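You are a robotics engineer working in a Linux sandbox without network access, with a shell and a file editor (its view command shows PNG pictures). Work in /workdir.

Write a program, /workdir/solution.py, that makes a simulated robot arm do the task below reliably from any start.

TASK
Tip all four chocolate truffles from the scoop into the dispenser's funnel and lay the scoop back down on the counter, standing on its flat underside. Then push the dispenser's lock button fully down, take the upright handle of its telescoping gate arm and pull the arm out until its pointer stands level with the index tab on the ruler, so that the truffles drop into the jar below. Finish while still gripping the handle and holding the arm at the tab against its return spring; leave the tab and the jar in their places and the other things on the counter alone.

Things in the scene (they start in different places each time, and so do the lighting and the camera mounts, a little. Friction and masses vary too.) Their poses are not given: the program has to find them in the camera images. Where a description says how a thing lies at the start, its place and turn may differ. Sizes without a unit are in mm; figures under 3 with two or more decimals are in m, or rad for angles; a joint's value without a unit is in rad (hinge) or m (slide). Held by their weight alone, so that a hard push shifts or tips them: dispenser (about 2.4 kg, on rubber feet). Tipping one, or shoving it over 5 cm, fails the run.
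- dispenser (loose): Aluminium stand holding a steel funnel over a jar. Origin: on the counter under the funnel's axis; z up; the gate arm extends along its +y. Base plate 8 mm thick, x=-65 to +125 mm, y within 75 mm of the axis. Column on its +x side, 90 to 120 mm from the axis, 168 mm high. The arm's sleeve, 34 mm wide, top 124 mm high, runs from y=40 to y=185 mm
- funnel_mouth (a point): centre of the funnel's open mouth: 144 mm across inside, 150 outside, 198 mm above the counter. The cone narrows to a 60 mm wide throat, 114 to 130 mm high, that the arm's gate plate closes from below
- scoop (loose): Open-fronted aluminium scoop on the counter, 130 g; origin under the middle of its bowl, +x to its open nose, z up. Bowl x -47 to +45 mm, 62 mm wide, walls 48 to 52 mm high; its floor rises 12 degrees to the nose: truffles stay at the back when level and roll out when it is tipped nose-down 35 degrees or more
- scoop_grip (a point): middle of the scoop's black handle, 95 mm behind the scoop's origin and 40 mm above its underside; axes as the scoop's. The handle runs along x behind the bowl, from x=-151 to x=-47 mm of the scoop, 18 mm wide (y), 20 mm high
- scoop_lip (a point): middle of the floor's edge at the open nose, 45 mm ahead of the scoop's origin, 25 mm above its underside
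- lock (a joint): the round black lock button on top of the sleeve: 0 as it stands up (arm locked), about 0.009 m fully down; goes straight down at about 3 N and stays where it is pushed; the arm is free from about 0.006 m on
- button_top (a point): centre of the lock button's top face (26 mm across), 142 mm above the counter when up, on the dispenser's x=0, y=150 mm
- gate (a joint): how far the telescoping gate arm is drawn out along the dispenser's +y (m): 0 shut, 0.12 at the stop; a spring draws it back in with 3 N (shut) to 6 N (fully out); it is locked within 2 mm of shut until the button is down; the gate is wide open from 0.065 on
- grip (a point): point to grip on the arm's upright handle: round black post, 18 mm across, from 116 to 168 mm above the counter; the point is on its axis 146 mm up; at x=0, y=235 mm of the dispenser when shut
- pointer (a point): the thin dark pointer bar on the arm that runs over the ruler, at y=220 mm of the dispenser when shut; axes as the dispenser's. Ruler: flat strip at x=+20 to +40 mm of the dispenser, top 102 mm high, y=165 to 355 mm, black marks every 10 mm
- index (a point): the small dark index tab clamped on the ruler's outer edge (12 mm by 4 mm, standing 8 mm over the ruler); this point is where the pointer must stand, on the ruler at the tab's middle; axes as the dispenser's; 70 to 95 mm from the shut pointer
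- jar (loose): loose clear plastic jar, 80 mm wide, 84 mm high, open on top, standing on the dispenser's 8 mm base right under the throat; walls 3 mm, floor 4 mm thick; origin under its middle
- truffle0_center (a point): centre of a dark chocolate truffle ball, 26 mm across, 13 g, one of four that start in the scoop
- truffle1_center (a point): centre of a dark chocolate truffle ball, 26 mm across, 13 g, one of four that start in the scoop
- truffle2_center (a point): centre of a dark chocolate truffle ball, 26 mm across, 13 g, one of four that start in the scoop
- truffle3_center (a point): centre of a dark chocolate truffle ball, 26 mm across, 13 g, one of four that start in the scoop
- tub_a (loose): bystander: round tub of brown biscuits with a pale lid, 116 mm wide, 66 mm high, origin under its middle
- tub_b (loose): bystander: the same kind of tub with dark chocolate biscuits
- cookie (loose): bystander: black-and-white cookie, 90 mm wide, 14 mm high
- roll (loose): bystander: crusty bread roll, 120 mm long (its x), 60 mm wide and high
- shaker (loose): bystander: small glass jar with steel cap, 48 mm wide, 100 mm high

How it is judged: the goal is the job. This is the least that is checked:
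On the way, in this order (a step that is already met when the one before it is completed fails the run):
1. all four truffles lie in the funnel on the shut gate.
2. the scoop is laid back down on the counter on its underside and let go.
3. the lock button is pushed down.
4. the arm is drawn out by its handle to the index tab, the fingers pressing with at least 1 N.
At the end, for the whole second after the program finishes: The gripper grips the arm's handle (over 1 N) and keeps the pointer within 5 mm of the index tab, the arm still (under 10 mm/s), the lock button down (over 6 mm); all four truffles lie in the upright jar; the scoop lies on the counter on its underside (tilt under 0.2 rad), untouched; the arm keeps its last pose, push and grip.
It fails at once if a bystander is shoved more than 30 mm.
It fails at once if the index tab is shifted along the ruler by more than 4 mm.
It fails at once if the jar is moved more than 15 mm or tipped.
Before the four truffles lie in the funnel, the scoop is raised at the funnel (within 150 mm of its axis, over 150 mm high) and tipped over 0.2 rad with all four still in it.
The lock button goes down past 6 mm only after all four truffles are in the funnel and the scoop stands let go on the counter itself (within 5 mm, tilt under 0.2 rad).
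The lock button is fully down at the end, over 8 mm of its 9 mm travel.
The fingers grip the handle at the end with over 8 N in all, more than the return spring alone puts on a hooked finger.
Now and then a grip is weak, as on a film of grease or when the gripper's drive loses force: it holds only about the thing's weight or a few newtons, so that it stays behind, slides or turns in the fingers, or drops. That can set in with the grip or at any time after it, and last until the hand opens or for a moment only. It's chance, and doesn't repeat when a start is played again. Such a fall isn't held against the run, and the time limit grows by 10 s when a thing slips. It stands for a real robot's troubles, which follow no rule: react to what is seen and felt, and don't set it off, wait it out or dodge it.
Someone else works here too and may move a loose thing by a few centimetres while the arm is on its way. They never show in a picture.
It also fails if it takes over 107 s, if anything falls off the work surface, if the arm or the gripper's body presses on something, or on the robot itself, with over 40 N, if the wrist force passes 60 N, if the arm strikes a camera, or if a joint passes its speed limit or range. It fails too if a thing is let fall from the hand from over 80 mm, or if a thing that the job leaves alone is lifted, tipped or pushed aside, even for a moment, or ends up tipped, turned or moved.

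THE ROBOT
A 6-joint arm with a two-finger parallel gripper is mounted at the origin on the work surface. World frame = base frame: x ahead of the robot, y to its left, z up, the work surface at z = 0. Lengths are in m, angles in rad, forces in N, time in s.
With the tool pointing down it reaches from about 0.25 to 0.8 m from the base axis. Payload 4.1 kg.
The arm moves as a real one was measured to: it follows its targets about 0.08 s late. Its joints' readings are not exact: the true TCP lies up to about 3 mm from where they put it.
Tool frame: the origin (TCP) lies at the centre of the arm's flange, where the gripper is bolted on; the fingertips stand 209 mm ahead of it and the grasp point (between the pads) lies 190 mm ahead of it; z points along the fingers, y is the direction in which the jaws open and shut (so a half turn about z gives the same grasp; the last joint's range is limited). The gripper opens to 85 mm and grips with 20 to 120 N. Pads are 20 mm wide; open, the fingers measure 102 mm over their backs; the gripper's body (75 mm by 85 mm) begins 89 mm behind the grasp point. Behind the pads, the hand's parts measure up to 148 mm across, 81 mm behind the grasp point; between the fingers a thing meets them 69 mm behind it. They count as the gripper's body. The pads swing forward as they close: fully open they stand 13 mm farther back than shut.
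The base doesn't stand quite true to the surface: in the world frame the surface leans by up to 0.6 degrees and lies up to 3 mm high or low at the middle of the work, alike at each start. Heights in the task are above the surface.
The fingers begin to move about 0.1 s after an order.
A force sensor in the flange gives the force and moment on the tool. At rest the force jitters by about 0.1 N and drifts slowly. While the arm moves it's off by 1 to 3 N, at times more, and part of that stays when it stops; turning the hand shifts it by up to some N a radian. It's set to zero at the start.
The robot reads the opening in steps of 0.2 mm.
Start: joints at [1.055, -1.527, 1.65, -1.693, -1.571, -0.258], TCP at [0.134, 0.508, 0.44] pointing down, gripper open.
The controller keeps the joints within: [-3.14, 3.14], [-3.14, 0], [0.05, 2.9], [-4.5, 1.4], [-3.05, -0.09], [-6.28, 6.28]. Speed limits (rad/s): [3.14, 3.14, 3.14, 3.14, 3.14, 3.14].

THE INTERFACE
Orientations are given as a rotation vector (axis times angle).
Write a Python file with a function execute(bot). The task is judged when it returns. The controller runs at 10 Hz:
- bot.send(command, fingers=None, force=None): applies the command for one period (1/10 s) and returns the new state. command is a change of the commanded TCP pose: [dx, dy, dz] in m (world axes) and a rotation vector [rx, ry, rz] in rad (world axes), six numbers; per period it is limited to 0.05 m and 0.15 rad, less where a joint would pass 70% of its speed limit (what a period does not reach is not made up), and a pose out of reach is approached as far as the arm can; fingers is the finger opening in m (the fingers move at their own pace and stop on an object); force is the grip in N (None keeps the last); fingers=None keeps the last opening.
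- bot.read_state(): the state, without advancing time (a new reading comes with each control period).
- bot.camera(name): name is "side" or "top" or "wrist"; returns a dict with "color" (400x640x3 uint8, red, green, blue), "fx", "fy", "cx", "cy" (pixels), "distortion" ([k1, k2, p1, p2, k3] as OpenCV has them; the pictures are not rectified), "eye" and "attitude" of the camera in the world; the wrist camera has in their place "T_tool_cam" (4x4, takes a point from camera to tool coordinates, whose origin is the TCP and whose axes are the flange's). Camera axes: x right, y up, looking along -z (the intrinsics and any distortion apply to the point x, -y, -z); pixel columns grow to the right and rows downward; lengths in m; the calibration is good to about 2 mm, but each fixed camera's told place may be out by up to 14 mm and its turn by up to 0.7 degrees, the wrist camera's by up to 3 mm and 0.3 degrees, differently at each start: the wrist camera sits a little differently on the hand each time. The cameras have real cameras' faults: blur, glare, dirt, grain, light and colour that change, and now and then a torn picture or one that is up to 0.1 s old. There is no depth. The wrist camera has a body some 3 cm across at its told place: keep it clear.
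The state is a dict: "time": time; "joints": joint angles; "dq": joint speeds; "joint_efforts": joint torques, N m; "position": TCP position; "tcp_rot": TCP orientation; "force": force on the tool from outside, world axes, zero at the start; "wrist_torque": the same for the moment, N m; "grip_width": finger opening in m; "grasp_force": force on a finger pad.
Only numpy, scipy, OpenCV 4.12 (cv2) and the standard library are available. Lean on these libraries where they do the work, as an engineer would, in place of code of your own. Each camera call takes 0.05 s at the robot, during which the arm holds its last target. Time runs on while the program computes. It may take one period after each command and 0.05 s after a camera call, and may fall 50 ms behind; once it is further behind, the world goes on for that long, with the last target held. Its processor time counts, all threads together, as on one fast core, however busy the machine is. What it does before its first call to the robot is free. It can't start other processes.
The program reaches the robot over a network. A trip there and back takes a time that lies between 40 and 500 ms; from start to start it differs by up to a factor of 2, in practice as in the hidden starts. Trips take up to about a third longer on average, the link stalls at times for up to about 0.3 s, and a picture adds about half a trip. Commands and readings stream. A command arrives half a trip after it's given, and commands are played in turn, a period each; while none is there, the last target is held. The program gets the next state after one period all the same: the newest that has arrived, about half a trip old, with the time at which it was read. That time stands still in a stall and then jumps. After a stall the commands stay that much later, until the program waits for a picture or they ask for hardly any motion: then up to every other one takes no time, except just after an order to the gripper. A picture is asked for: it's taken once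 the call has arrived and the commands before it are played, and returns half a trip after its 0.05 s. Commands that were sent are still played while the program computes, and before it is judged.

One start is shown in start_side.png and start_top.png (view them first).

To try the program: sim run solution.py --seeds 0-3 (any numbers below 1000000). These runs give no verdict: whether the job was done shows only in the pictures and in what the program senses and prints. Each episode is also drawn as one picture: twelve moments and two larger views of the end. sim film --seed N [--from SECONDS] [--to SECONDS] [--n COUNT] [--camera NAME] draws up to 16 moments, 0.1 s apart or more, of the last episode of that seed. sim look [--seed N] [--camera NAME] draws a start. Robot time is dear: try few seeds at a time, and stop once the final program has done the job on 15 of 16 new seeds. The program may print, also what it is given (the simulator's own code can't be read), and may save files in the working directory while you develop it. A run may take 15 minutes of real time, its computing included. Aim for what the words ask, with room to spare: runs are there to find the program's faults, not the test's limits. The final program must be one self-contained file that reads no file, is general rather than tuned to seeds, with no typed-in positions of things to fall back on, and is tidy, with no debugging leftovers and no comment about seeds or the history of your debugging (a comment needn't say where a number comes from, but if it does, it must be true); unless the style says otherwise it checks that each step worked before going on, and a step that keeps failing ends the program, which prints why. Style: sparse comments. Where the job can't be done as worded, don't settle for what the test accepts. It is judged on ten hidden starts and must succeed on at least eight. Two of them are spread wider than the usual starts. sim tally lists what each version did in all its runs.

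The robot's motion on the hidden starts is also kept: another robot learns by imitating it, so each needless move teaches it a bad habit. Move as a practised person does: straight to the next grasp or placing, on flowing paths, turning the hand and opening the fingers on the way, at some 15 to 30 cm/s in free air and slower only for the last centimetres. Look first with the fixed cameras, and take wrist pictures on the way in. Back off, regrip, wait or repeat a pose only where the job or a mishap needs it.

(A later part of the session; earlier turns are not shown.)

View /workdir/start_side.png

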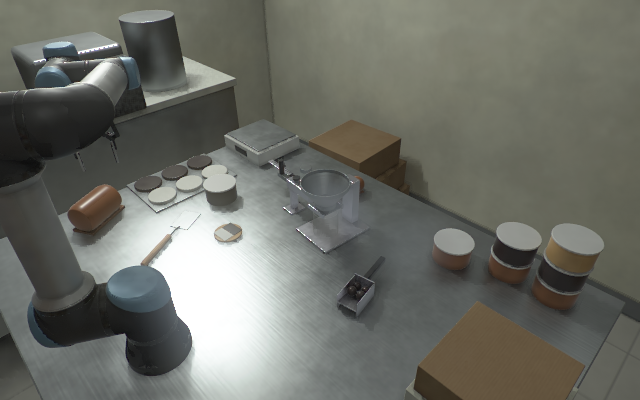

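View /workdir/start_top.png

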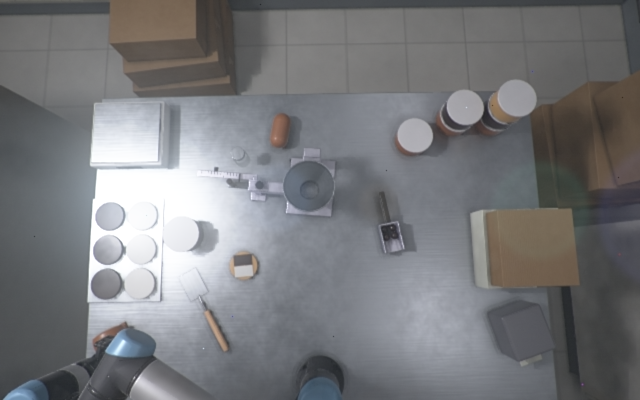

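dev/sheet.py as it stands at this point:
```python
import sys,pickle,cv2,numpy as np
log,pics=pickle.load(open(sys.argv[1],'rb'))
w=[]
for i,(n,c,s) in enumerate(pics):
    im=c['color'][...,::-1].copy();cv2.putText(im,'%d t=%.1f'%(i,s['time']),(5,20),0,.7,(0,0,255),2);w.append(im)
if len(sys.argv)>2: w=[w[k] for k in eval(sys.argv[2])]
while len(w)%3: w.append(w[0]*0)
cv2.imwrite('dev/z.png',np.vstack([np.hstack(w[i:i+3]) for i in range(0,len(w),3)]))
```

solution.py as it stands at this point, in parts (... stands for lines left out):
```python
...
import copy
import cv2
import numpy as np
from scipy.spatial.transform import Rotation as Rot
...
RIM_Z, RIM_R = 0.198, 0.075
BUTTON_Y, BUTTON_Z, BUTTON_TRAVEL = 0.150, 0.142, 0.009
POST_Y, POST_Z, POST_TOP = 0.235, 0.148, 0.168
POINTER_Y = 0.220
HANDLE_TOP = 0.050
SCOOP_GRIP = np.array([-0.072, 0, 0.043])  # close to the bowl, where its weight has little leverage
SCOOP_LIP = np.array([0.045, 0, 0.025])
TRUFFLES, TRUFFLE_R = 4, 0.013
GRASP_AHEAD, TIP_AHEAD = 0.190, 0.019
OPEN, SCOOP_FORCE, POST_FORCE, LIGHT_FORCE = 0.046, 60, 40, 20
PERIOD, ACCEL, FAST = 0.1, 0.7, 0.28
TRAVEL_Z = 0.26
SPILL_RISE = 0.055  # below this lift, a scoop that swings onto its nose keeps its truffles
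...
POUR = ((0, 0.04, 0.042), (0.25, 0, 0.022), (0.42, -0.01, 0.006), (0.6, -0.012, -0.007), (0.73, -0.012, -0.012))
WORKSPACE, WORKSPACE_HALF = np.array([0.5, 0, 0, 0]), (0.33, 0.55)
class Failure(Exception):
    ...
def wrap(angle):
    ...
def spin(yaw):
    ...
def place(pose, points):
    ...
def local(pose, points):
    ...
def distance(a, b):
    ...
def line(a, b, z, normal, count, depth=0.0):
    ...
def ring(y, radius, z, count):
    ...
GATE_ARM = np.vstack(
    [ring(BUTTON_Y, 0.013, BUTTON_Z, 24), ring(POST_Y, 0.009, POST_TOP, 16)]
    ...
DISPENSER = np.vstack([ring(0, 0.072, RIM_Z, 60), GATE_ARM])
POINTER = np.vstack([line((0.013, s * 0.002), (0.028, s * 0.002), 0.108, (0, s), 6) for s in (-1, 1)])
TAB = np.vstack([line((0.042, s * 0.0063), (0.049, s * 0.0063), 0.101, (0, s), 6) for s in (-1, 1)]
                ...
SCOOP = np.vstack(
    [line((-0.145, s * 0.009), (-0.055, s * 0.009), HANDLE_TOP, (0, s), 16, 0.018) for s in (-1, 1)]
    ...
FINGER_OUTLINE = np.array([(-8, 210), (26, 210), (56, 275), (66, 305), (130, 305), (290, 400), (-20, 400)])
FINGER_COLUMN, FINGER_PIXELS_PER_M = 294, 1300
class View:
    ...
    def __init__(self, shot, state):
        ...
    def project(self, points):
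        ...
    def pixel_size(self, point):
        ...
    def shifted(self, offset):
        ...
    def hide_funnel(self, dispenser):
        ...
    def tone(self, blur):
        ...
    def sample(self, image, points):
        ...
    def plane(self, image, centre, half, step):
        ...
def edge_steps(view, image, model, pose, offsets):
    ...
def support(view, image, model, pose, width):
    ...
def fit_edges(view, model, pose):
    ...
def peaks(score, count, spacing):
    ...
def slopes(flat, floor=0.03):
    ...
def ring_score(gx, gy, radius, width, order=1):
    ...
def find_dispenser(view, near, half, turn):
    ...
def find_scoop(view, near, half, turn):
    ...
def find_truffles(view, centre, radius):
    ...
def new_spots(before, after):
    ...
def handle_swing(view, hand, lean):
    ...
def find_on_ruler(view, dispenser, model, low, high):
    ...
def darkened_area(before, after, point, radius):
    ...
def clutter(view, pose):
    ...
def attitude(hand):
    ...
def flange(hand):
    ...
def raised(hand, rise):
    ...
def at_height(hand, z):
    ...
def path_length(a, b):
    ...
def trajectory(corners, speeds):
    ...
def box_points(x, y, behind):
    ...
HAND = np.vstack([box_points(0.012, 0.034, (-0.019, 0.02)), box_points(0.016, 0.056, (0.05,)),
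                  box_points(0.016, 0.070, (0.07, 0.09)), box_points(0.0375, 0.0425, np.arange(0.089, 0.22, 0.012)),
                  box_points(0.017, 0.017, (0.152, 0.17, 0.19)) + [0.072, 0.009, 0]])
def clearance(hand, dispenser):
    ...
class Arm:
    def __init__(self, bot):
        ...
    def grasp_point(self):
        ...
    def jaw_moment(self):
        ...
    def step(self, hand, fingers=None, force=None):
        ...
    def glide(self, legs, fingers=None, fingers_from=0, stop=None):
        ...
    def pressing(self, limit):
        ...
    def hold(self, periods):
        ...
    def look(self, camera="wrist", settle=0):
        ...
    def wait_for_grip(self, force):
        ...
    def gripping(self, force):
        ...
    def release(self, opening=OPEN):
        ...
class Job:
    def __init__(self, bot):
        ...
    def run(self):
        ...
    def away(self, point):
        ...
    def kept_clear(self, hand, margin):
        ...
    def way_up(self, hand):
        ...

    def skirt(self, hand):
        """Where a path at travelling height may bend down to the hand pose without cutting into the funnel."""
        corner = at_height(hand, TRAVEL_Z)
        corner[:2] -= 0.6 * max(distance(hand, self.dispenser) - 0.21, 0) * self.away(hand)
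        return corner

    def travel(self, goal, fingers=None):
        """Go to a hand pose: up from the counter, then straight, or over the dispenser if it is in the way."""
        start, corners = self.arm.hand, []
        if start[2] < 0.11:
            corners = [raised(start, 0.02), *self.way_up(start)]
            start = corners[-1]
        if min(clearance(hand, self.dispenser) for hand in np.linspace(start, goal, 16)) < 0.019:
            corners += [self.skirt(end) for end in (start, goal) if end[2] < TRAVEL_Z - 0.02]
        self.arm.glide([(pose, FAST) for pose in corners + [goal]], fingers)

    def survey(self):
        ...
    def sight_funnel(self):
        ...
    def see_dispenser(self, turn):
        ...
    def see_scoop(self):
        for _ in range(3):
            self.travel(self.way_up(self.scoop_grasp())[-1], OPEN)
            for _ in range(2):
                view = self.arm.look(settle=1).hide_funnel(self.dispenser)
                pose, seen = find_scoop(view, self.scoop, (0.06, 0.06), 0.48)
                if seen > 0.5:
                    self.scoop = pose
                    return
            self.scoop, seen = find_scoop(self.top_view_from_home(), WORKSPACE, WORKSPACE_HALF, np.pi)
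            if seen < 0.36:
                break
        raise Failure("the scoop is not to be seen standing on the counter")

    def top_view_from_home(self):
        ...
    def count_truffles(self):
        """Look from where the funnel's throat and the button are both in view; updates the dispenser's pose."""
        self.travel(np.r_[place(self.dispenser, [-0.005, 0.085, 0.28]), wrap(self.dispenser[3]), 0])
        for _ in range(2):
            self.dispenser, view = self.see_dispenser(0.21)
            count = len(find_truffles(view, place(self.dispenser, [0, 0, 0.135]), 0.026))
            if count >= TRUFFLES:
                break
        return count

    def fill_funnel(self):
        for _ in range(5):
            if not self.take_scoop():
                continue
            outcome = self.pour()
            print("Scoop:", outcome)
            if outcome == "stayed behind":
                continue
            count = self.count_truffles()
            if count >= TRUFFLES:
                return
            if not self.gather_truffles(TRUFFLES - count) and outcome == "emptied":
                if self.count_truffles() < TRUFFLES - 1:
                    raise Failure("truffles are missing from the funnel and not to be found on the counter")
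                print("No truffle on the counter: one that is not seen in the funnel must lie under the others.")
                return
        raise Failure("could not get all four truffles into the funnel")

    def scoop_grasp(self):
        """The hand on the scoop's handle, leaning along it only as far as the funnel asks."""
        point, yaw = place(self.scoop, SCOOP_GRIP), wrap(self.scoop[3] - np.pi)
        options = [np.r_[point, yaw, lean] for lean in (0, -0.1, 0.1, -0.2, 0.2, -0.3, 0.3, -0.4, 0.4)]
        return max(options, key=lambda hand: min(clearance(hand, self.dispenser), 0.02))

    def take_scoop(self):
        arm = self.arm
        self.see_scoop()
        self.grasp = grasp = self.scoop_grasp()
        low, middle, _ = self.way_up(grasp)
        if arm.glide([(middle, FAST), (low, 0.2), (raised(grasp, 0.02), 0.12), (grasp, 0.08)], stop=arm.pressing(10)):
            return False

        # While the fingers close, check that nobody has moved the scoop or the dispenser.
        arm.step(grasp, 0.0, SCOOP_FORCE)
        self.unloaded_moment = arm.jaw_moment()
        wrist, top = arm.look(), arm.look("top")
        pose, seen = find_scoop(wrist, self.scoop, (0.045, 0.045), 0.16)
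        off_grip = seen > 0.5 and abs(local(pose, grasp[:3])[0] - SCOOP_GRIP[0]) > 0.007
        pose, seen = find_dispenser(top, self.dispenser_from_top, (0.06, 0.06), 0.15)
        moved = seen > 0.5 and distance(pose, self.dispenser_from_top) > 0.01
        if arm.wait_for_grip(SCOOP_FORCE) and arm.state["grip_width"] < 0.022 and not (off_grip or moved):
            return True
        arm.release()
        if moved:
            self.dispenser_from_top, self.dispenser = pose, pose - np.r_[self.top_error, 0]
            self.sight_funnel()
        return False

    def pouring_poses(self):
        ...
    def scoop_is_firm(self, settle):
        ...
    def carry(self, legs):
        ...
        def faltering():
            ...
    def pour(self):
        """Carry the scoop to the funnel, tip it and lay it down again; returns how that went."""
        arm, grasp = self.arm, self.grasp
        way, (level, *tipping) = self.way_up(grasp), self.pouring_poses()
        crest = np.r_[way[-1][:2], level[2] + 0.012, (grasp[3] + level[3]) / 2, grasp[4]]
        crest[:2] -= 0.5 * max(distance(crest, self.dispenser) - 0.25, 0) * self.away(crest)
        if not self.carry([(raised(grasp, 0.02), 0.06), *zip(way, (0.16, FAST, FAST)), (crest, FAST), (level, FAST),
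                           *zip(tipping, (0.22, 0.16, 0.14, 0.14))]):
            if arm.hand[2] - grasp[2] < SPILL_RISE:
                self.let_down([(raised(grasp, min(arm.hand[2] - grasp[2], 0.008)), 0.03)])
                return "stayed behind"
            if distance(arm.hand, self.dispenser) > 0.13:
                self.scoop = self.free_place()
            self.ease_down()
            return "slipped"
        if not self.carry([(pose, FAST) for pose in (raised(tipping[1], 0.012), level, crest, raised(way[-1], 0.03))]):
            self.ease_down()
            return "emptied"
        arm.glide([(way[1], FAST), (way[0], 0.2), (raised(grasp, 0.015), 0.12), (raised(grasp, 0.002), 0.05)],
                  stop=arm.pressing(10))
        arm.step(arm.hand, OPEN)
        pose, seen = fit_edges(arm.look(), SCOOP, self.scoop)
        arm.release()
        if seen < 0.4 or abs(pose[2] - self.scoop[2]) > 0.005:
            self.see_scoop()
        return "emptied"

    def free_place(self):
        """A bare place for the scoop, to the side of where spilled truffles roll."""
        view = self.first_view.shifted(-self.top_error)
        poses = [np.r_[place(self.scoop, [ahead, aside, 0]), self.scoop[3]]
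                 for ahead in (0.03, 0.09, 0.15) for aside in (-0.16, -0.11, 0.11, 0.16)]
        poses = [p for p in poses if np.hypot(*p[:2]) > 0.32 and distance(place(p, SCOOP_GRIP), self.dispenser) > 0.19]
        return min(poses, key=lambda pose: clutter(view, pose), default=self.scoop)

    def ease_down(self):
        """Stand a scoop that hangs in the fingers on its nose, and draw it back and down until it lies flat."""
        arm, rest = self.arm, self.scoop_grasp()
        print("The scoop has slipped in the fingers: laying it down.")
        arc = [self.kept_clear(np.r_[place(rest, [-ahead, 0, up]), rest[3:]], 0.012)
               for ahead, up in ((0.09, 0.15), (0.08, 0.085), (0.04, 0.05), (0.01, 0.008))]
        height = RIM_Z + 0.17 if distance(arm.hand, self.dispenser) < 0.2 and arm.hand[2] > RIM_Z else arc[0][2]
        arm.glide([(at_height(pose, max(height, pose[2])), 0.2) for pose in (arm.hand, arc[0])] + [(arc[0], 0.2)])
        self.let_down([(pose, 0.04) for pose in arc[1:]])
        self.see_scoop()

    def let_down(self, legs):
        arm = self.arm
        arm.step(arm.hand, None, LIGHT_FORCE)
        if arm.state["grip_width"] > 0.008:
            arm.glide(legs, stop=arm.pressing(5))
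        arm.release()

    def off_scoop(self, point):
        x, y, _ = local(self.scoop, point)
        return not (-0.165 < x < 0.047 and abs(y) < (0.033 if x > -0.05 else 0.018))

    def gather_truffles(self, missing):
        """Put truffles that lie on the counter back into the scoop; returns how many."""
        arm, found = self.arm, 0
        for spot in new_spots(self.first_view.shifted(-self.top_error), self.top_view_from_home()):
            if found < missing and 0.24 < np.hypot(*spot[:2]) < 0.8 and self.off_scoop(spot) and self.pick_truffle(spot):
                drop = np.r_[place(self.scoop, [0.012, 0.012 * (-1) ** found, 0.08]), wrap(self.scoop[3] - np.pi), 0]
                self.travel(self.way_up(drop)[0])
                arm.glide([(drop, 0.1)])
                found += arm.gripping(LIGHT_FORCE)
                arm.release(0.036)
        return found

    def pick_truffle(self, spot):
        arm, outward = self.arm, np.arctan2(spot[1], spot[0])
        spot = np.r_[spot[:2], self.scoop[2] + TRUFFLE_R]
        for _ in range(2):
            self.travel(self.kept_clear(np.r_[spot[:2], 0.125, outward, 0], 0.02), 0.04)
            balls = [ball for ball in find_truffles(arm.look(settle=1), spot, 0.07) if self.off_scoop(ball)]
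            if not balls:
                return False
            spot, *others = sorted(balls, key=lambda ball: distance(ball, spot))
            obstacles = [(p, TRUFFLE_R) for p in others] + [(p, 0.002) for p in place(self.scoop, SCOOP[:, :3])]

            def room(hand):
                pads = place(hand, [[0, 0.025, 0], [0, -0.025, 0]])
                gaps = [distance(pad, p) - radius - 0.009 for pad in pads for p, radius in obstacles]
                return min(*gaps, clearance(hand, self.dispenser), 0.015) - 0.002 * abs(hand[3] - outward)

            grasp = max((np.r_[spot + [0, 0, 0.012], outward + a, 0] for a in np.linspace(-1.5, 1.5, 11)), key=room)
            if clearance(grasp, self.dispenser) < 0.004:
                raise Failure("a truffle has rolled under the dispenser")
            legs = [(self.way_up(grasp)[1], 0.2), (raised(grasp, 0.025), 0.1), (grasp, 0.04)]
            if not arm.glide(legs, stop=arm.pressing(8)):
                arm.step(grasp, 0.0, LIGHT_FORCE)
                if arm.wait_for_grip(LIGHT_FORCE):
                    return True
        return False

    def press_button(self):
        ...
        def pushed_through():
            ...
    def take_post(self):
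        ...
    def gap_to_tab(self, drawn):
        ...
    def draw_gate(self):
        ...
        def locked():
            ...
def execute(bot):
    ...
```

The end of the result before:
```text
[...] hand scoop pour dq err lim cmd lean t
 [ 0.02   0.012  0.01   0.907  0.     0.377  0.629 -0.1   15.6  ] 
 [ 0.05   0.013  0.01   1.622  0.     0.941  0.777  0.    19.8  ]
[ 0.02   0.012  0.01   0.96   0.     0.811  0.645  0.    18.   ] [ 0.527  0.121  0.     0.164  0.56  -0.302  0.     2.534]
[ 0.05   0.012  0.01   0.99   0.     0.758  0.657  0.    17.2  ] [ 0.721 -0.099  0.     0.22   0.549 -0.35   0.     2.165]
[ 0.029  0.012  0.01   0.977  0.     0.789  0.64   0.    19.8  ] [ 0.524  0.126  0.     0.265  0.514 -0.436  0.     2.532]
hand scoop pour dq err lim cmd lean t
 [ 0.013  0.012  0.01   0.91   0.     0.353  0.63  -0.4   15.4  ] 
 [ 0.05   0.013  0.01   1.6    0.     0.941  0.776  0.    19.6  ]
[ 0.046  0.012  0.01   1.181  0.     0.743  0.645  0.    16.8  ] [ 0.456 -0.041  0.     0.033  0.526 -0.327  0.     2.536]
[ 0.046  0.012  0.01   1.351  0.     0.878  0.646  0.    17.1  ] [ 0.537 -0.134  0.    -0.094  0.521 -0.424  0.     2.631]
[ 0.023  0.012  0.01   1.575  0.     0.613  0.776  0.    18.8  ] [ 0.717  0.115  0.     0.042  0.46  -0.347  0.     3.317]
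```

```bash
cd /workdir; mk(){ cat solution.py dev/wrap.py dev/inj.py > dev/inj_$1.py; echo "PLAN=$2" >> dev/inj_$1.py; }
mk A "[('drive',lambda z,p,t,c,s:z>.07)]"
mk B "[('grease',lambda z,p,t,c,s:z>.19)]"
sim run dev/inj_A.py --seeds 30; sim run dev/inj_B.py --seeds 33;  sim tally | tail -3
```

```text
seed 30: ran (19.17 s, 0.22 s of it while the program computed)
  peaks (forces smoothed over 0.04 s; joint_speed as a share of its limit): {'wrist_N': 16.43, 'joint_speed': 0.28}
  printed:
    INJECT drive 7.3583
    The scoop has slipped in the fingers: laying it down.
    Stopped: the scoop is not to be seen standing on the counter
    LOG /workdir/data/run_157586_822.pkl
seed 30 drawn, picture: /workdir/pics/film_39_30.png
1 run
seed 33: ran (98.85 s, 0.18 s of it while the program computed)
  peaks (forces smoothed over 0.04 s; joint_speed as a share of its limit): {'wrist_N': 20.51, 'joint_speed': 0.45}
  printed:
    INJECT grease 8.525
    The scoop has slipped in the fingers: laying it down.
    Scoop: slipped
    Scoop: emptied
    Scoop: emptied
    No truffle on the counter: one that is not seen in the funnel must lie under the others.
    Done: the truffles are in the jar and the pointer is 0.3 mm from the tab.
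    LOG /workdir/data/run_158723_230.pkl
seed 33 drawn, picture: /workdir/pics/film_40_33.png
1 run
version 14, dev/inj_A.py: 1 runs, on seeds 30; peak wrist force 16 N, highest fall 118 mm, largest shift of a thing to be left alone 0 mm
version 15, dev/inj_B.py: 1 runs, on seeds 33; peak wrist force 20 N, highest fall 207 mm, largest shift of a thing to be left alone 4 mm
The program as it stands hasn't run.
```

```bash
cd /workdir; python3 dev/sheet.py data/run_157586_822.pkl "range(5,len(w))"; cp dev/z.png dev/z2.png; python3 dev/sheet.py data/run_158723_230.pkl; python3 -c "
import cv2;z=cv2.imread('dev/z.png');import numpy as np;h=z.shape[0]//800*400;h+=400*(2*h<z.shape[0]);z=np.pad(z,((0,2*h-z.shape[0]),(0,0),(0,0)));z=np.hstack([z[:h],z[h:]]);cv2.imwrite('dev/z.png',cv2.resize(z,None,fx=.5,fy=.5,interpolation=cv2.INTER_AREA))"; sim film --seed 30 --from 7.4 --to 15 --n 16 --camera side; sim film --seed 33 --from 8.4 --to 22 --n 16 --camera side
```

View /workdir/dev/z.png

View /workdir/dev/z2.png

View /workdir/pics/part_5_30.png

View /workdir/pics/part_6_33.png

```text
picture: /workdir/pics/part_5_30.png
picture: /workdir/pics/part_6_33.png
```

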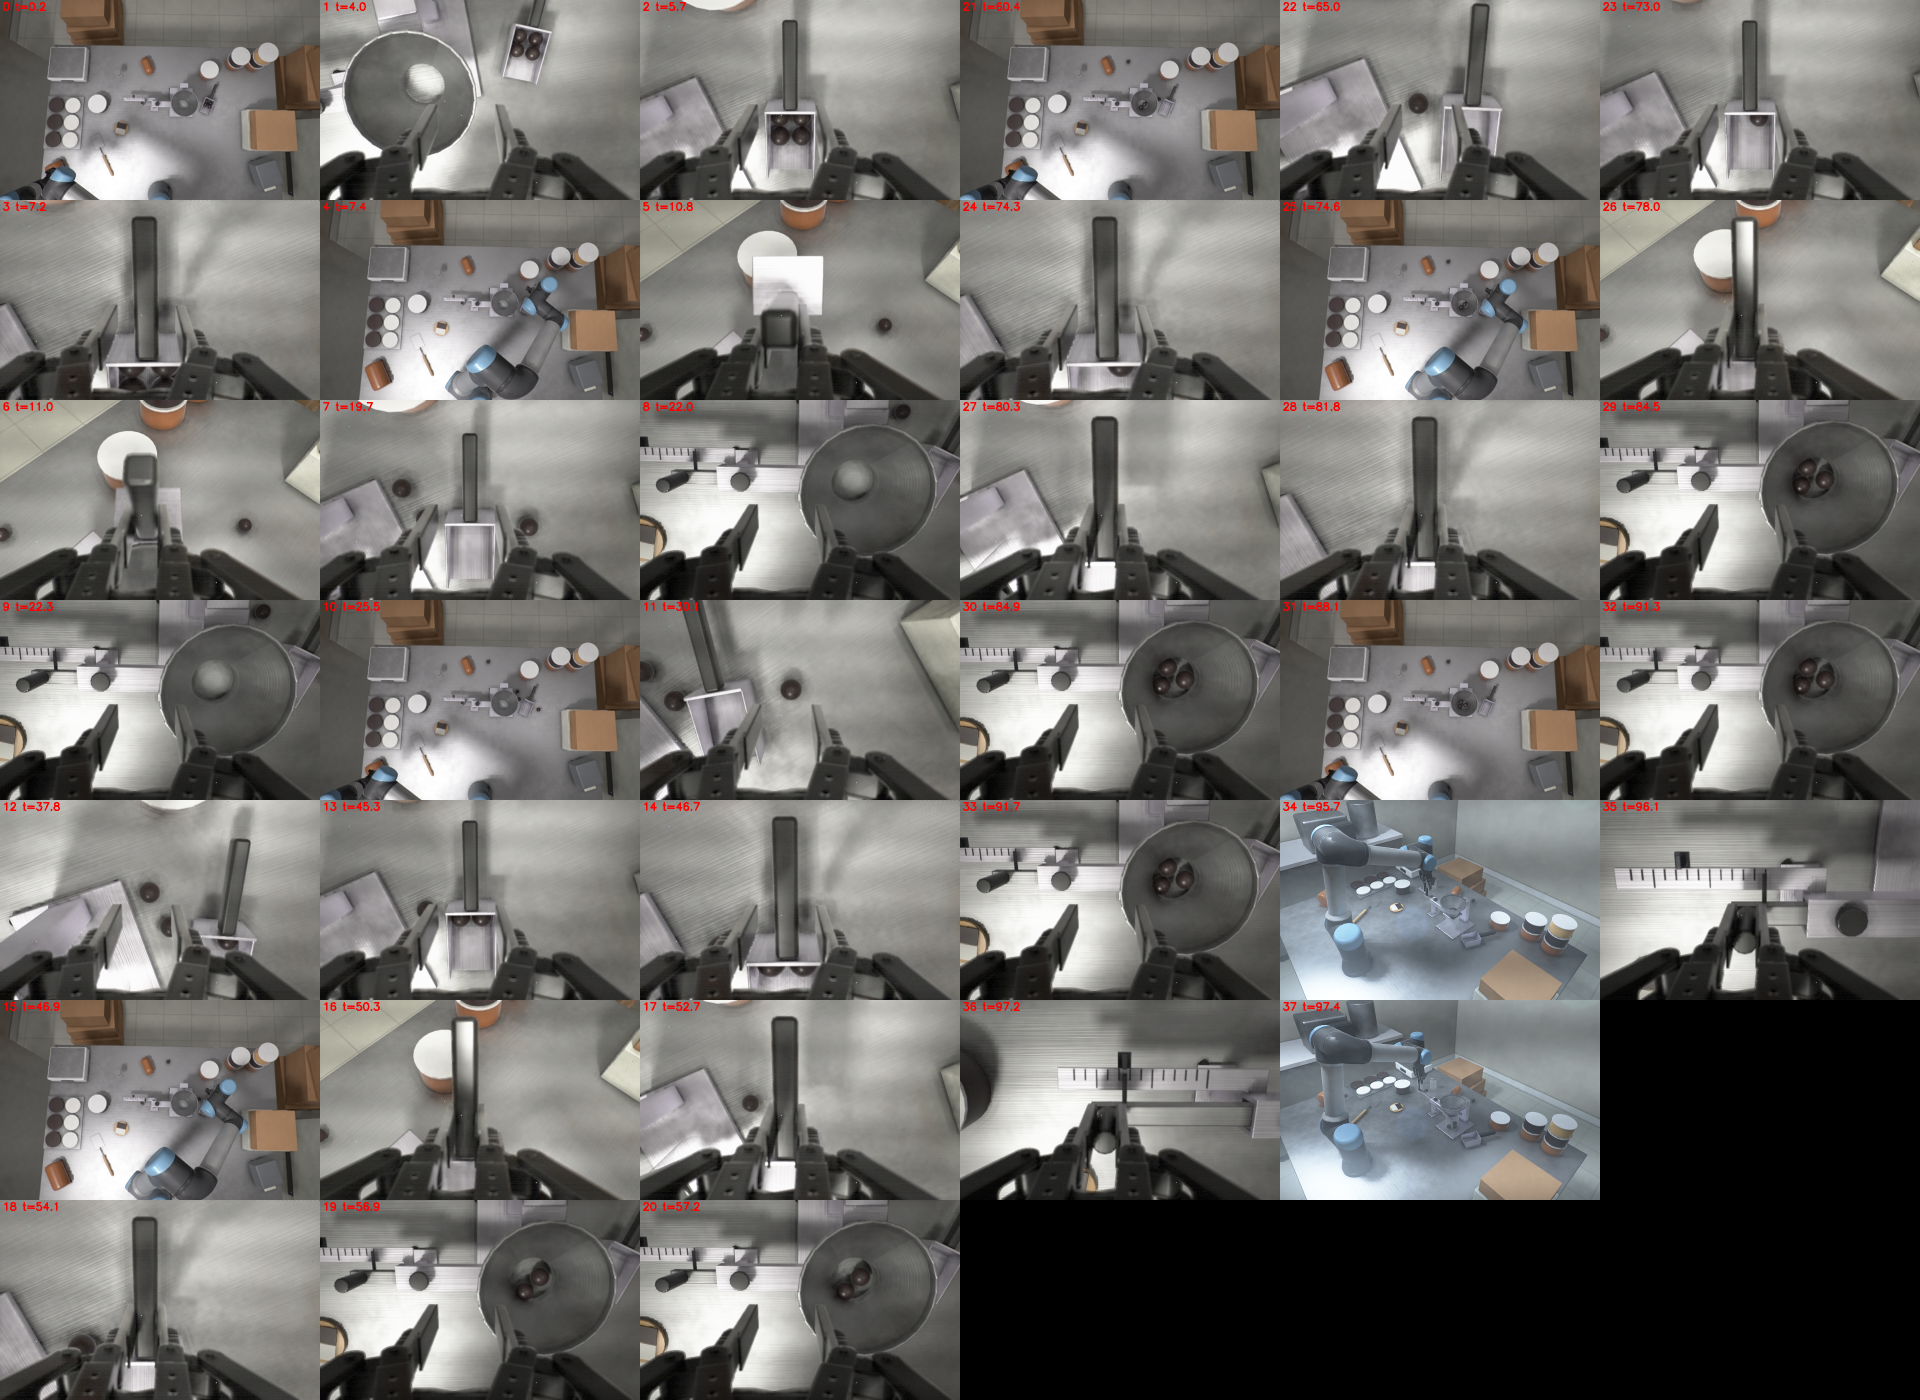

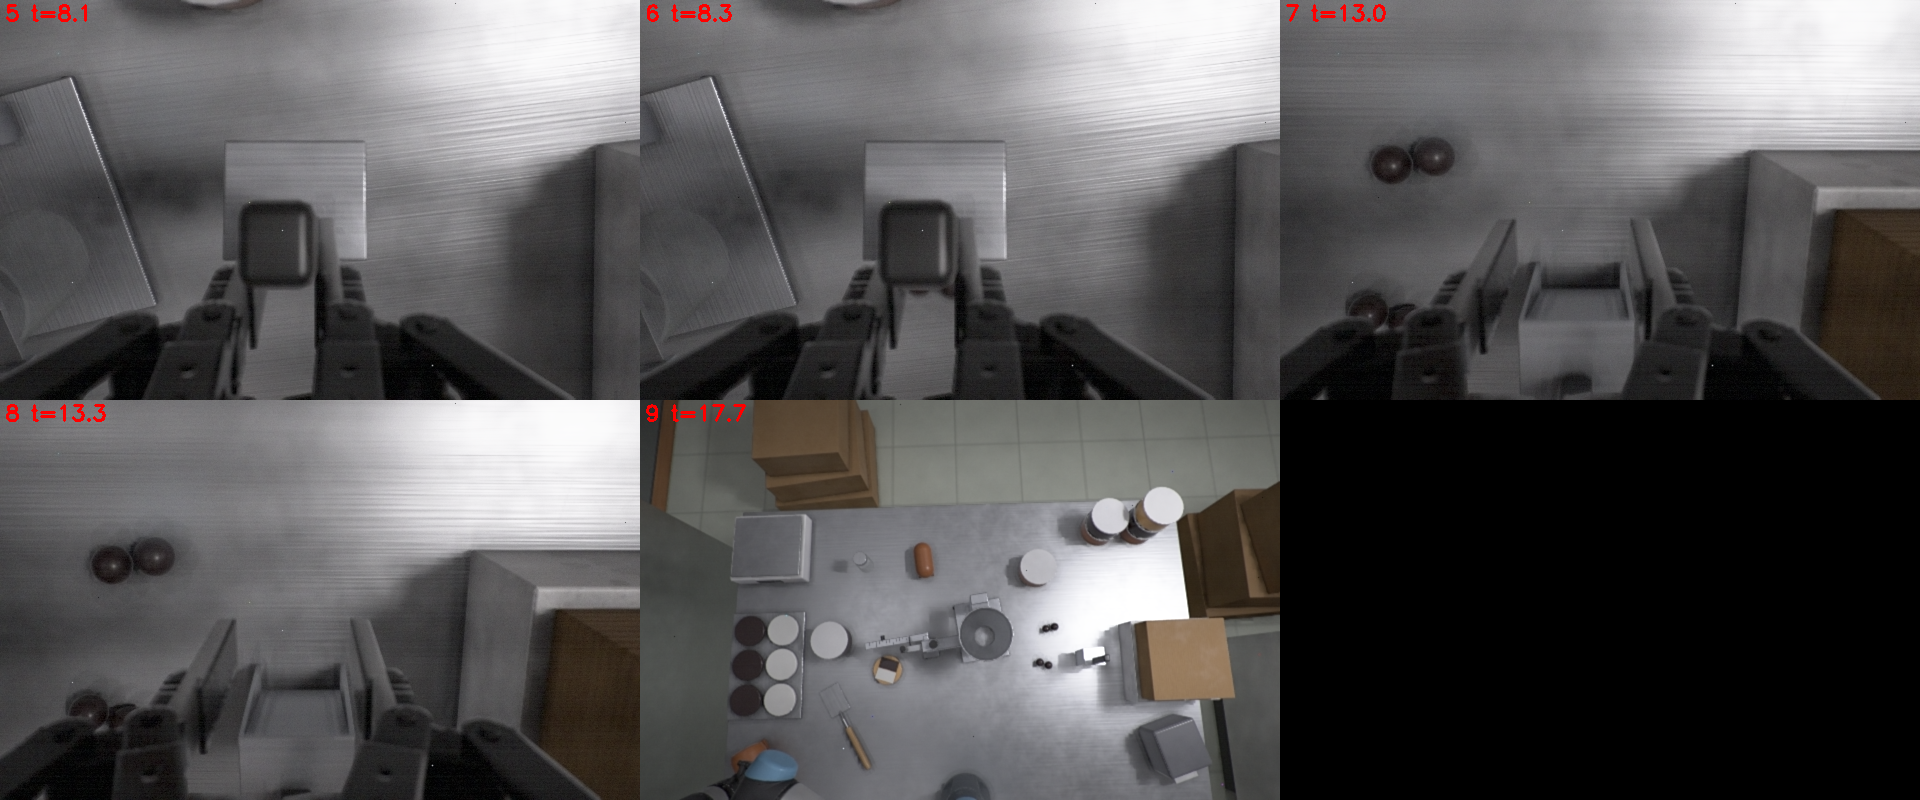

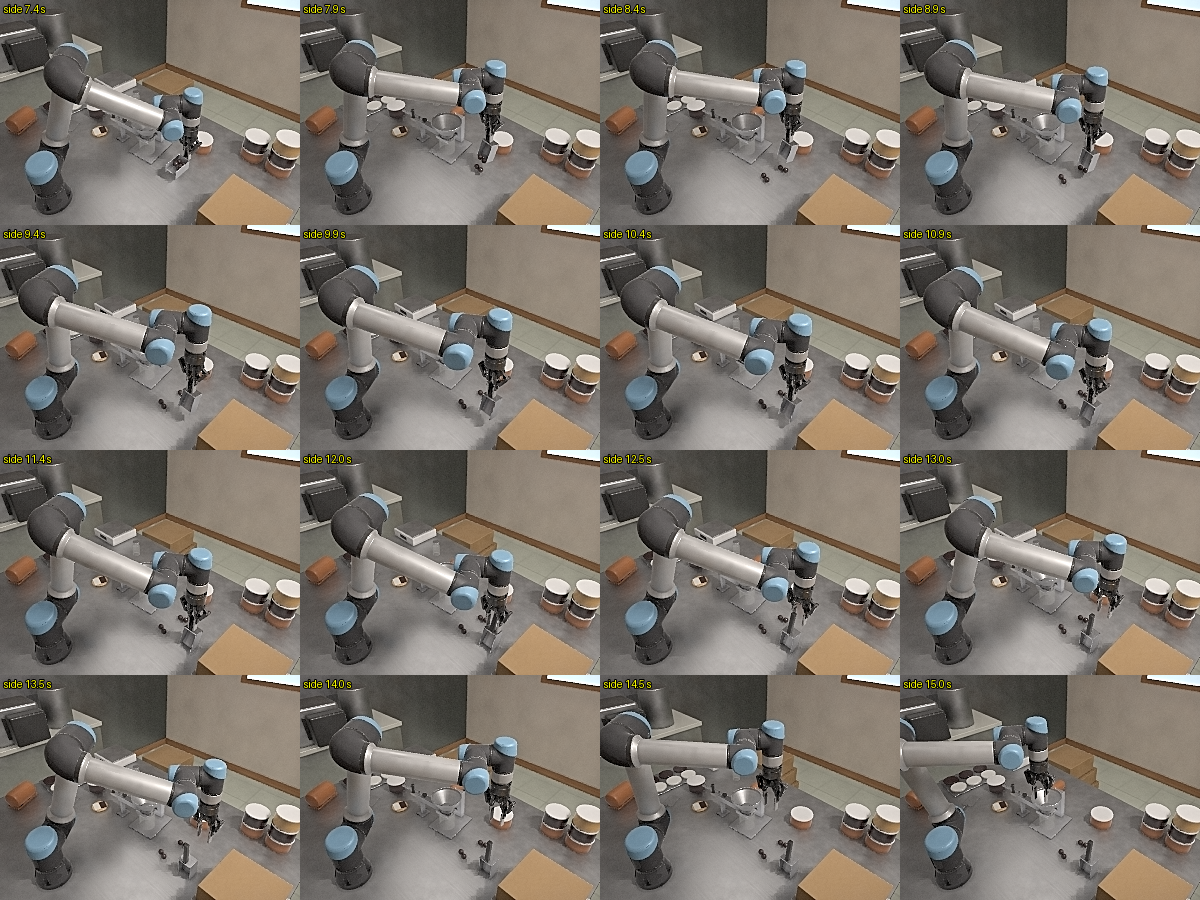

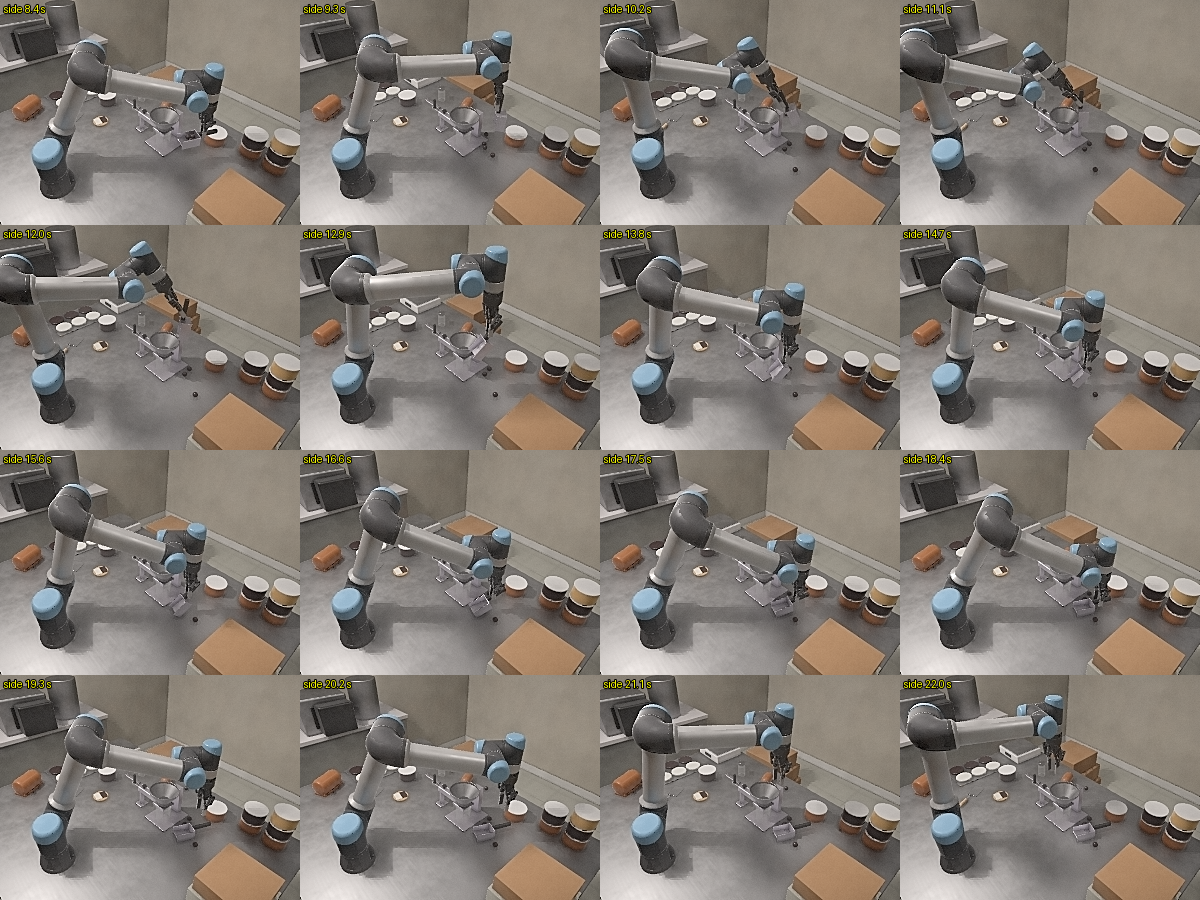

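```bash
cd /workdir; python3 - <<'E'
s=open('solution.py').read()
a=s.index("    def fill_funnel");b=s.index("    def scoop_grasp")
s=s[:a]+'''    def fill_funnel(self):
        for _ in range(5):
            if not self.take_scoop():
                continue
            if not self.pour():
                print("The scoop stayed behind: gripping again.")
                continue
            count = self.count_truffles()
            if count >= TRUFFLES:
                return
            print(f"{count} truffles are seen in the funnel: looking for the others.")
            self.gather_truffles(TRUFFLES - count)
        raise Failure("could not get all four truffles into the funnel")

'''+s[b:]
s=s.replace('''lay it down again; returns how that went."""''','''lay it down again; False if it stayed behind at the lift."""''')
s=s.replace('return "stayed behind"','return False').replace('return "slipped"','return True').replace('return "emptied"','return True')
a=s.index("    def ease_down");b=s.index("    def let_down")
s=s[:a]+'''    def ease_down(self):
        """Lean the hand back to raise the hanging scoop's nose, then draw it back and down until it lies flat."""
        arm, rest = self.arm, self.scoop_grasp()
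        print("The scoop has slipped in the fingers: laying it down.")
        stages = ((0.10, 0.14, 0.5), (0.075, 0.08, 0.5), (0.04, 0.04, 0.35), (0.01, 0.008, 0.2))
        arc = [self.kept_clear(np.r_[place(rest, [-ahead, 0, up]), rest[3], lean], 0.012) for ahead, up, lean in stages]
        height = RIM_Z + 0.17 if distance(arm.hand, self.dispenser) < 0.2 and arm.hand[2] > RIM_Z else arc[0][2]
        above = [at_height(pose, max(height, pose[2])) for pose in (arm.hand, np.r_[arc[0][:4], rest[4]])]
        arm.glide([(pose, 0.2) for pose in above + arc[:1]])
        self.let_down([(pose, 0.045) for pose in arc[1:]])
        self.see_scoop()

'''+s[b:]
a=s.index("    def gather_truffles");b=s.index("            obstacles = ")
s=s[:a]+'''    def gather_truffles(self, missing):
        """Put truffles that lie on the counter back into the scoop."""
        spots = new_spots(self.first_view.shifted(-self.top_error), self.top_view_from_home())
        while spots and missing:
            spot = spots.pop(0)
            if not self.off_scoop(spot):
                continue
            if not 0.24 < np.hypot(*spot[:2]) < 0.83:
                print("There may be a truffle out of reach.")
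            elif self.pick_truffle(spot, spots):
                drop = np.r_[place(self.scoop, [0.012, 0.012 * (-1) ** missing, 0.08]), wrap(self.scoop[3] - np.pi), 0]
                self.travel(self.way_up(drop)[0], then=[(drop, 0.1)])
                missing -= self.arm.gripping(LIGHT_FORCE)
                self.arm.release(0.036)

    def pick_truffle(self, spot, spots):
        """Pick up the truffle next to a spot; others that come into view are added to `spots`."""
        arm, outward = self.arm, np.arctan2(spot[1], spot[0])
        spot = np.r_[spot[:2], self.scoop[2] + TRUFFLE_R]
        for _ in range(2):
            self.travel(self.kept_clear(np.r_[spot[:2], 0.125, outward, 0], 0.02), 0.04)
            balls = [ball for ball in find_truffles(arm.look(settle=1), spot, 0.09) if self.off_scoop(ball)]
            if not balls:
                return False
            spot, *others = sorted(balls, key=lambda ball: distance(ball, spot))
            spots += [ball for ball in others if all(distance(ball, known) > 0.02 for known in spots)]
'''+s[b:]
s=s.replace("def travel(self, goal, fingers=None):","def travel(self, goal, fingers=None, then=()):").replace("self.arm.glide([(pose, FAST) for pose in corners + [goal]], fingers)","self.arm.glide([(pose, FAST) for pose in corners + [goal]] + list(then), fingers)")
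s=s.replace('''            print(f"{count} truffles''','''            print(f"{count} truffles''')
s=s.replace('''        for _ in range(2):
            self.dispenser, view = self.see_dispenser(0.21)
            count = len(find_truffles(view, place(self.dispenser, [0, 0, 0.135]), 0.026))
            if count >= TRUFFLES:
                break
        return count
''','''        self.dispenser, view = self.see_dispenser(0.21)
        count = len(find_truffles(view, place(self.dispenser, [0, 0, 0.135]), 0.026))
        for x, y in ((0.0, 0.0), (-0.05, 0.03)):
            if 0 < count < TRUFFLES:
                self.travel(np.r_[place(self.dispenser, [x, y, 0.26]), self.arm.hand[3:]])
                count = max(count, len(find_truffles(self.arm.look(settle=1), place(self.dispenser, [0, 0, 0.135]), 0.026)))
        return count
''')
open('solution.py','w').write(s)
E
sed -n '/    def count_truffles/,/    def scoop_grasp/p' solution.py
```

```text
    def count_truffles(self):
        """Look from where the funnel's throat and the button are both in view; updates the dispenser's pose."""
        self.travel(np.r_[place(self.dispenser, [-0.005, 0.085, 0.28]), wrap(self.dispenser[3]), 0])
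        self.dispenser, view = self.see_dispenser(0.21)
        count = len(find_truffles(view, place(self.dispenser, [0, 0, 0.135]), 0.026))
        for x, y in ((0.0, 0.0), (-0.05, 0.03)):
            if 0 < count < TRUFFLES:
                self.travel(np.r_[place(self.dispenser, [x, y, 0.26]), self.arm.hand[3:]])
                count = max(count, len(find_truffles(self.arm.look(settle=1), place(self.dispenser, [0, 0, 0.135]), 0.026)))
        return count

    def fill_funnel(self):
        for _ in range(5):
            if not self.take_scoop():
                continue
            if not self.pour():
                print("The scoop stayed behind: gripping again.")
                continue
            count = self.count_truffles()
            if count >= TRUFFLES:
                return
            print(f"{count} truffles are seen in the funnel: looking for the others.")
            self.gather_truffles(TRUFFLES - count)
        raise Failure("could not get all four truffles into the funnel")

    def scoop_grasp(self):
```

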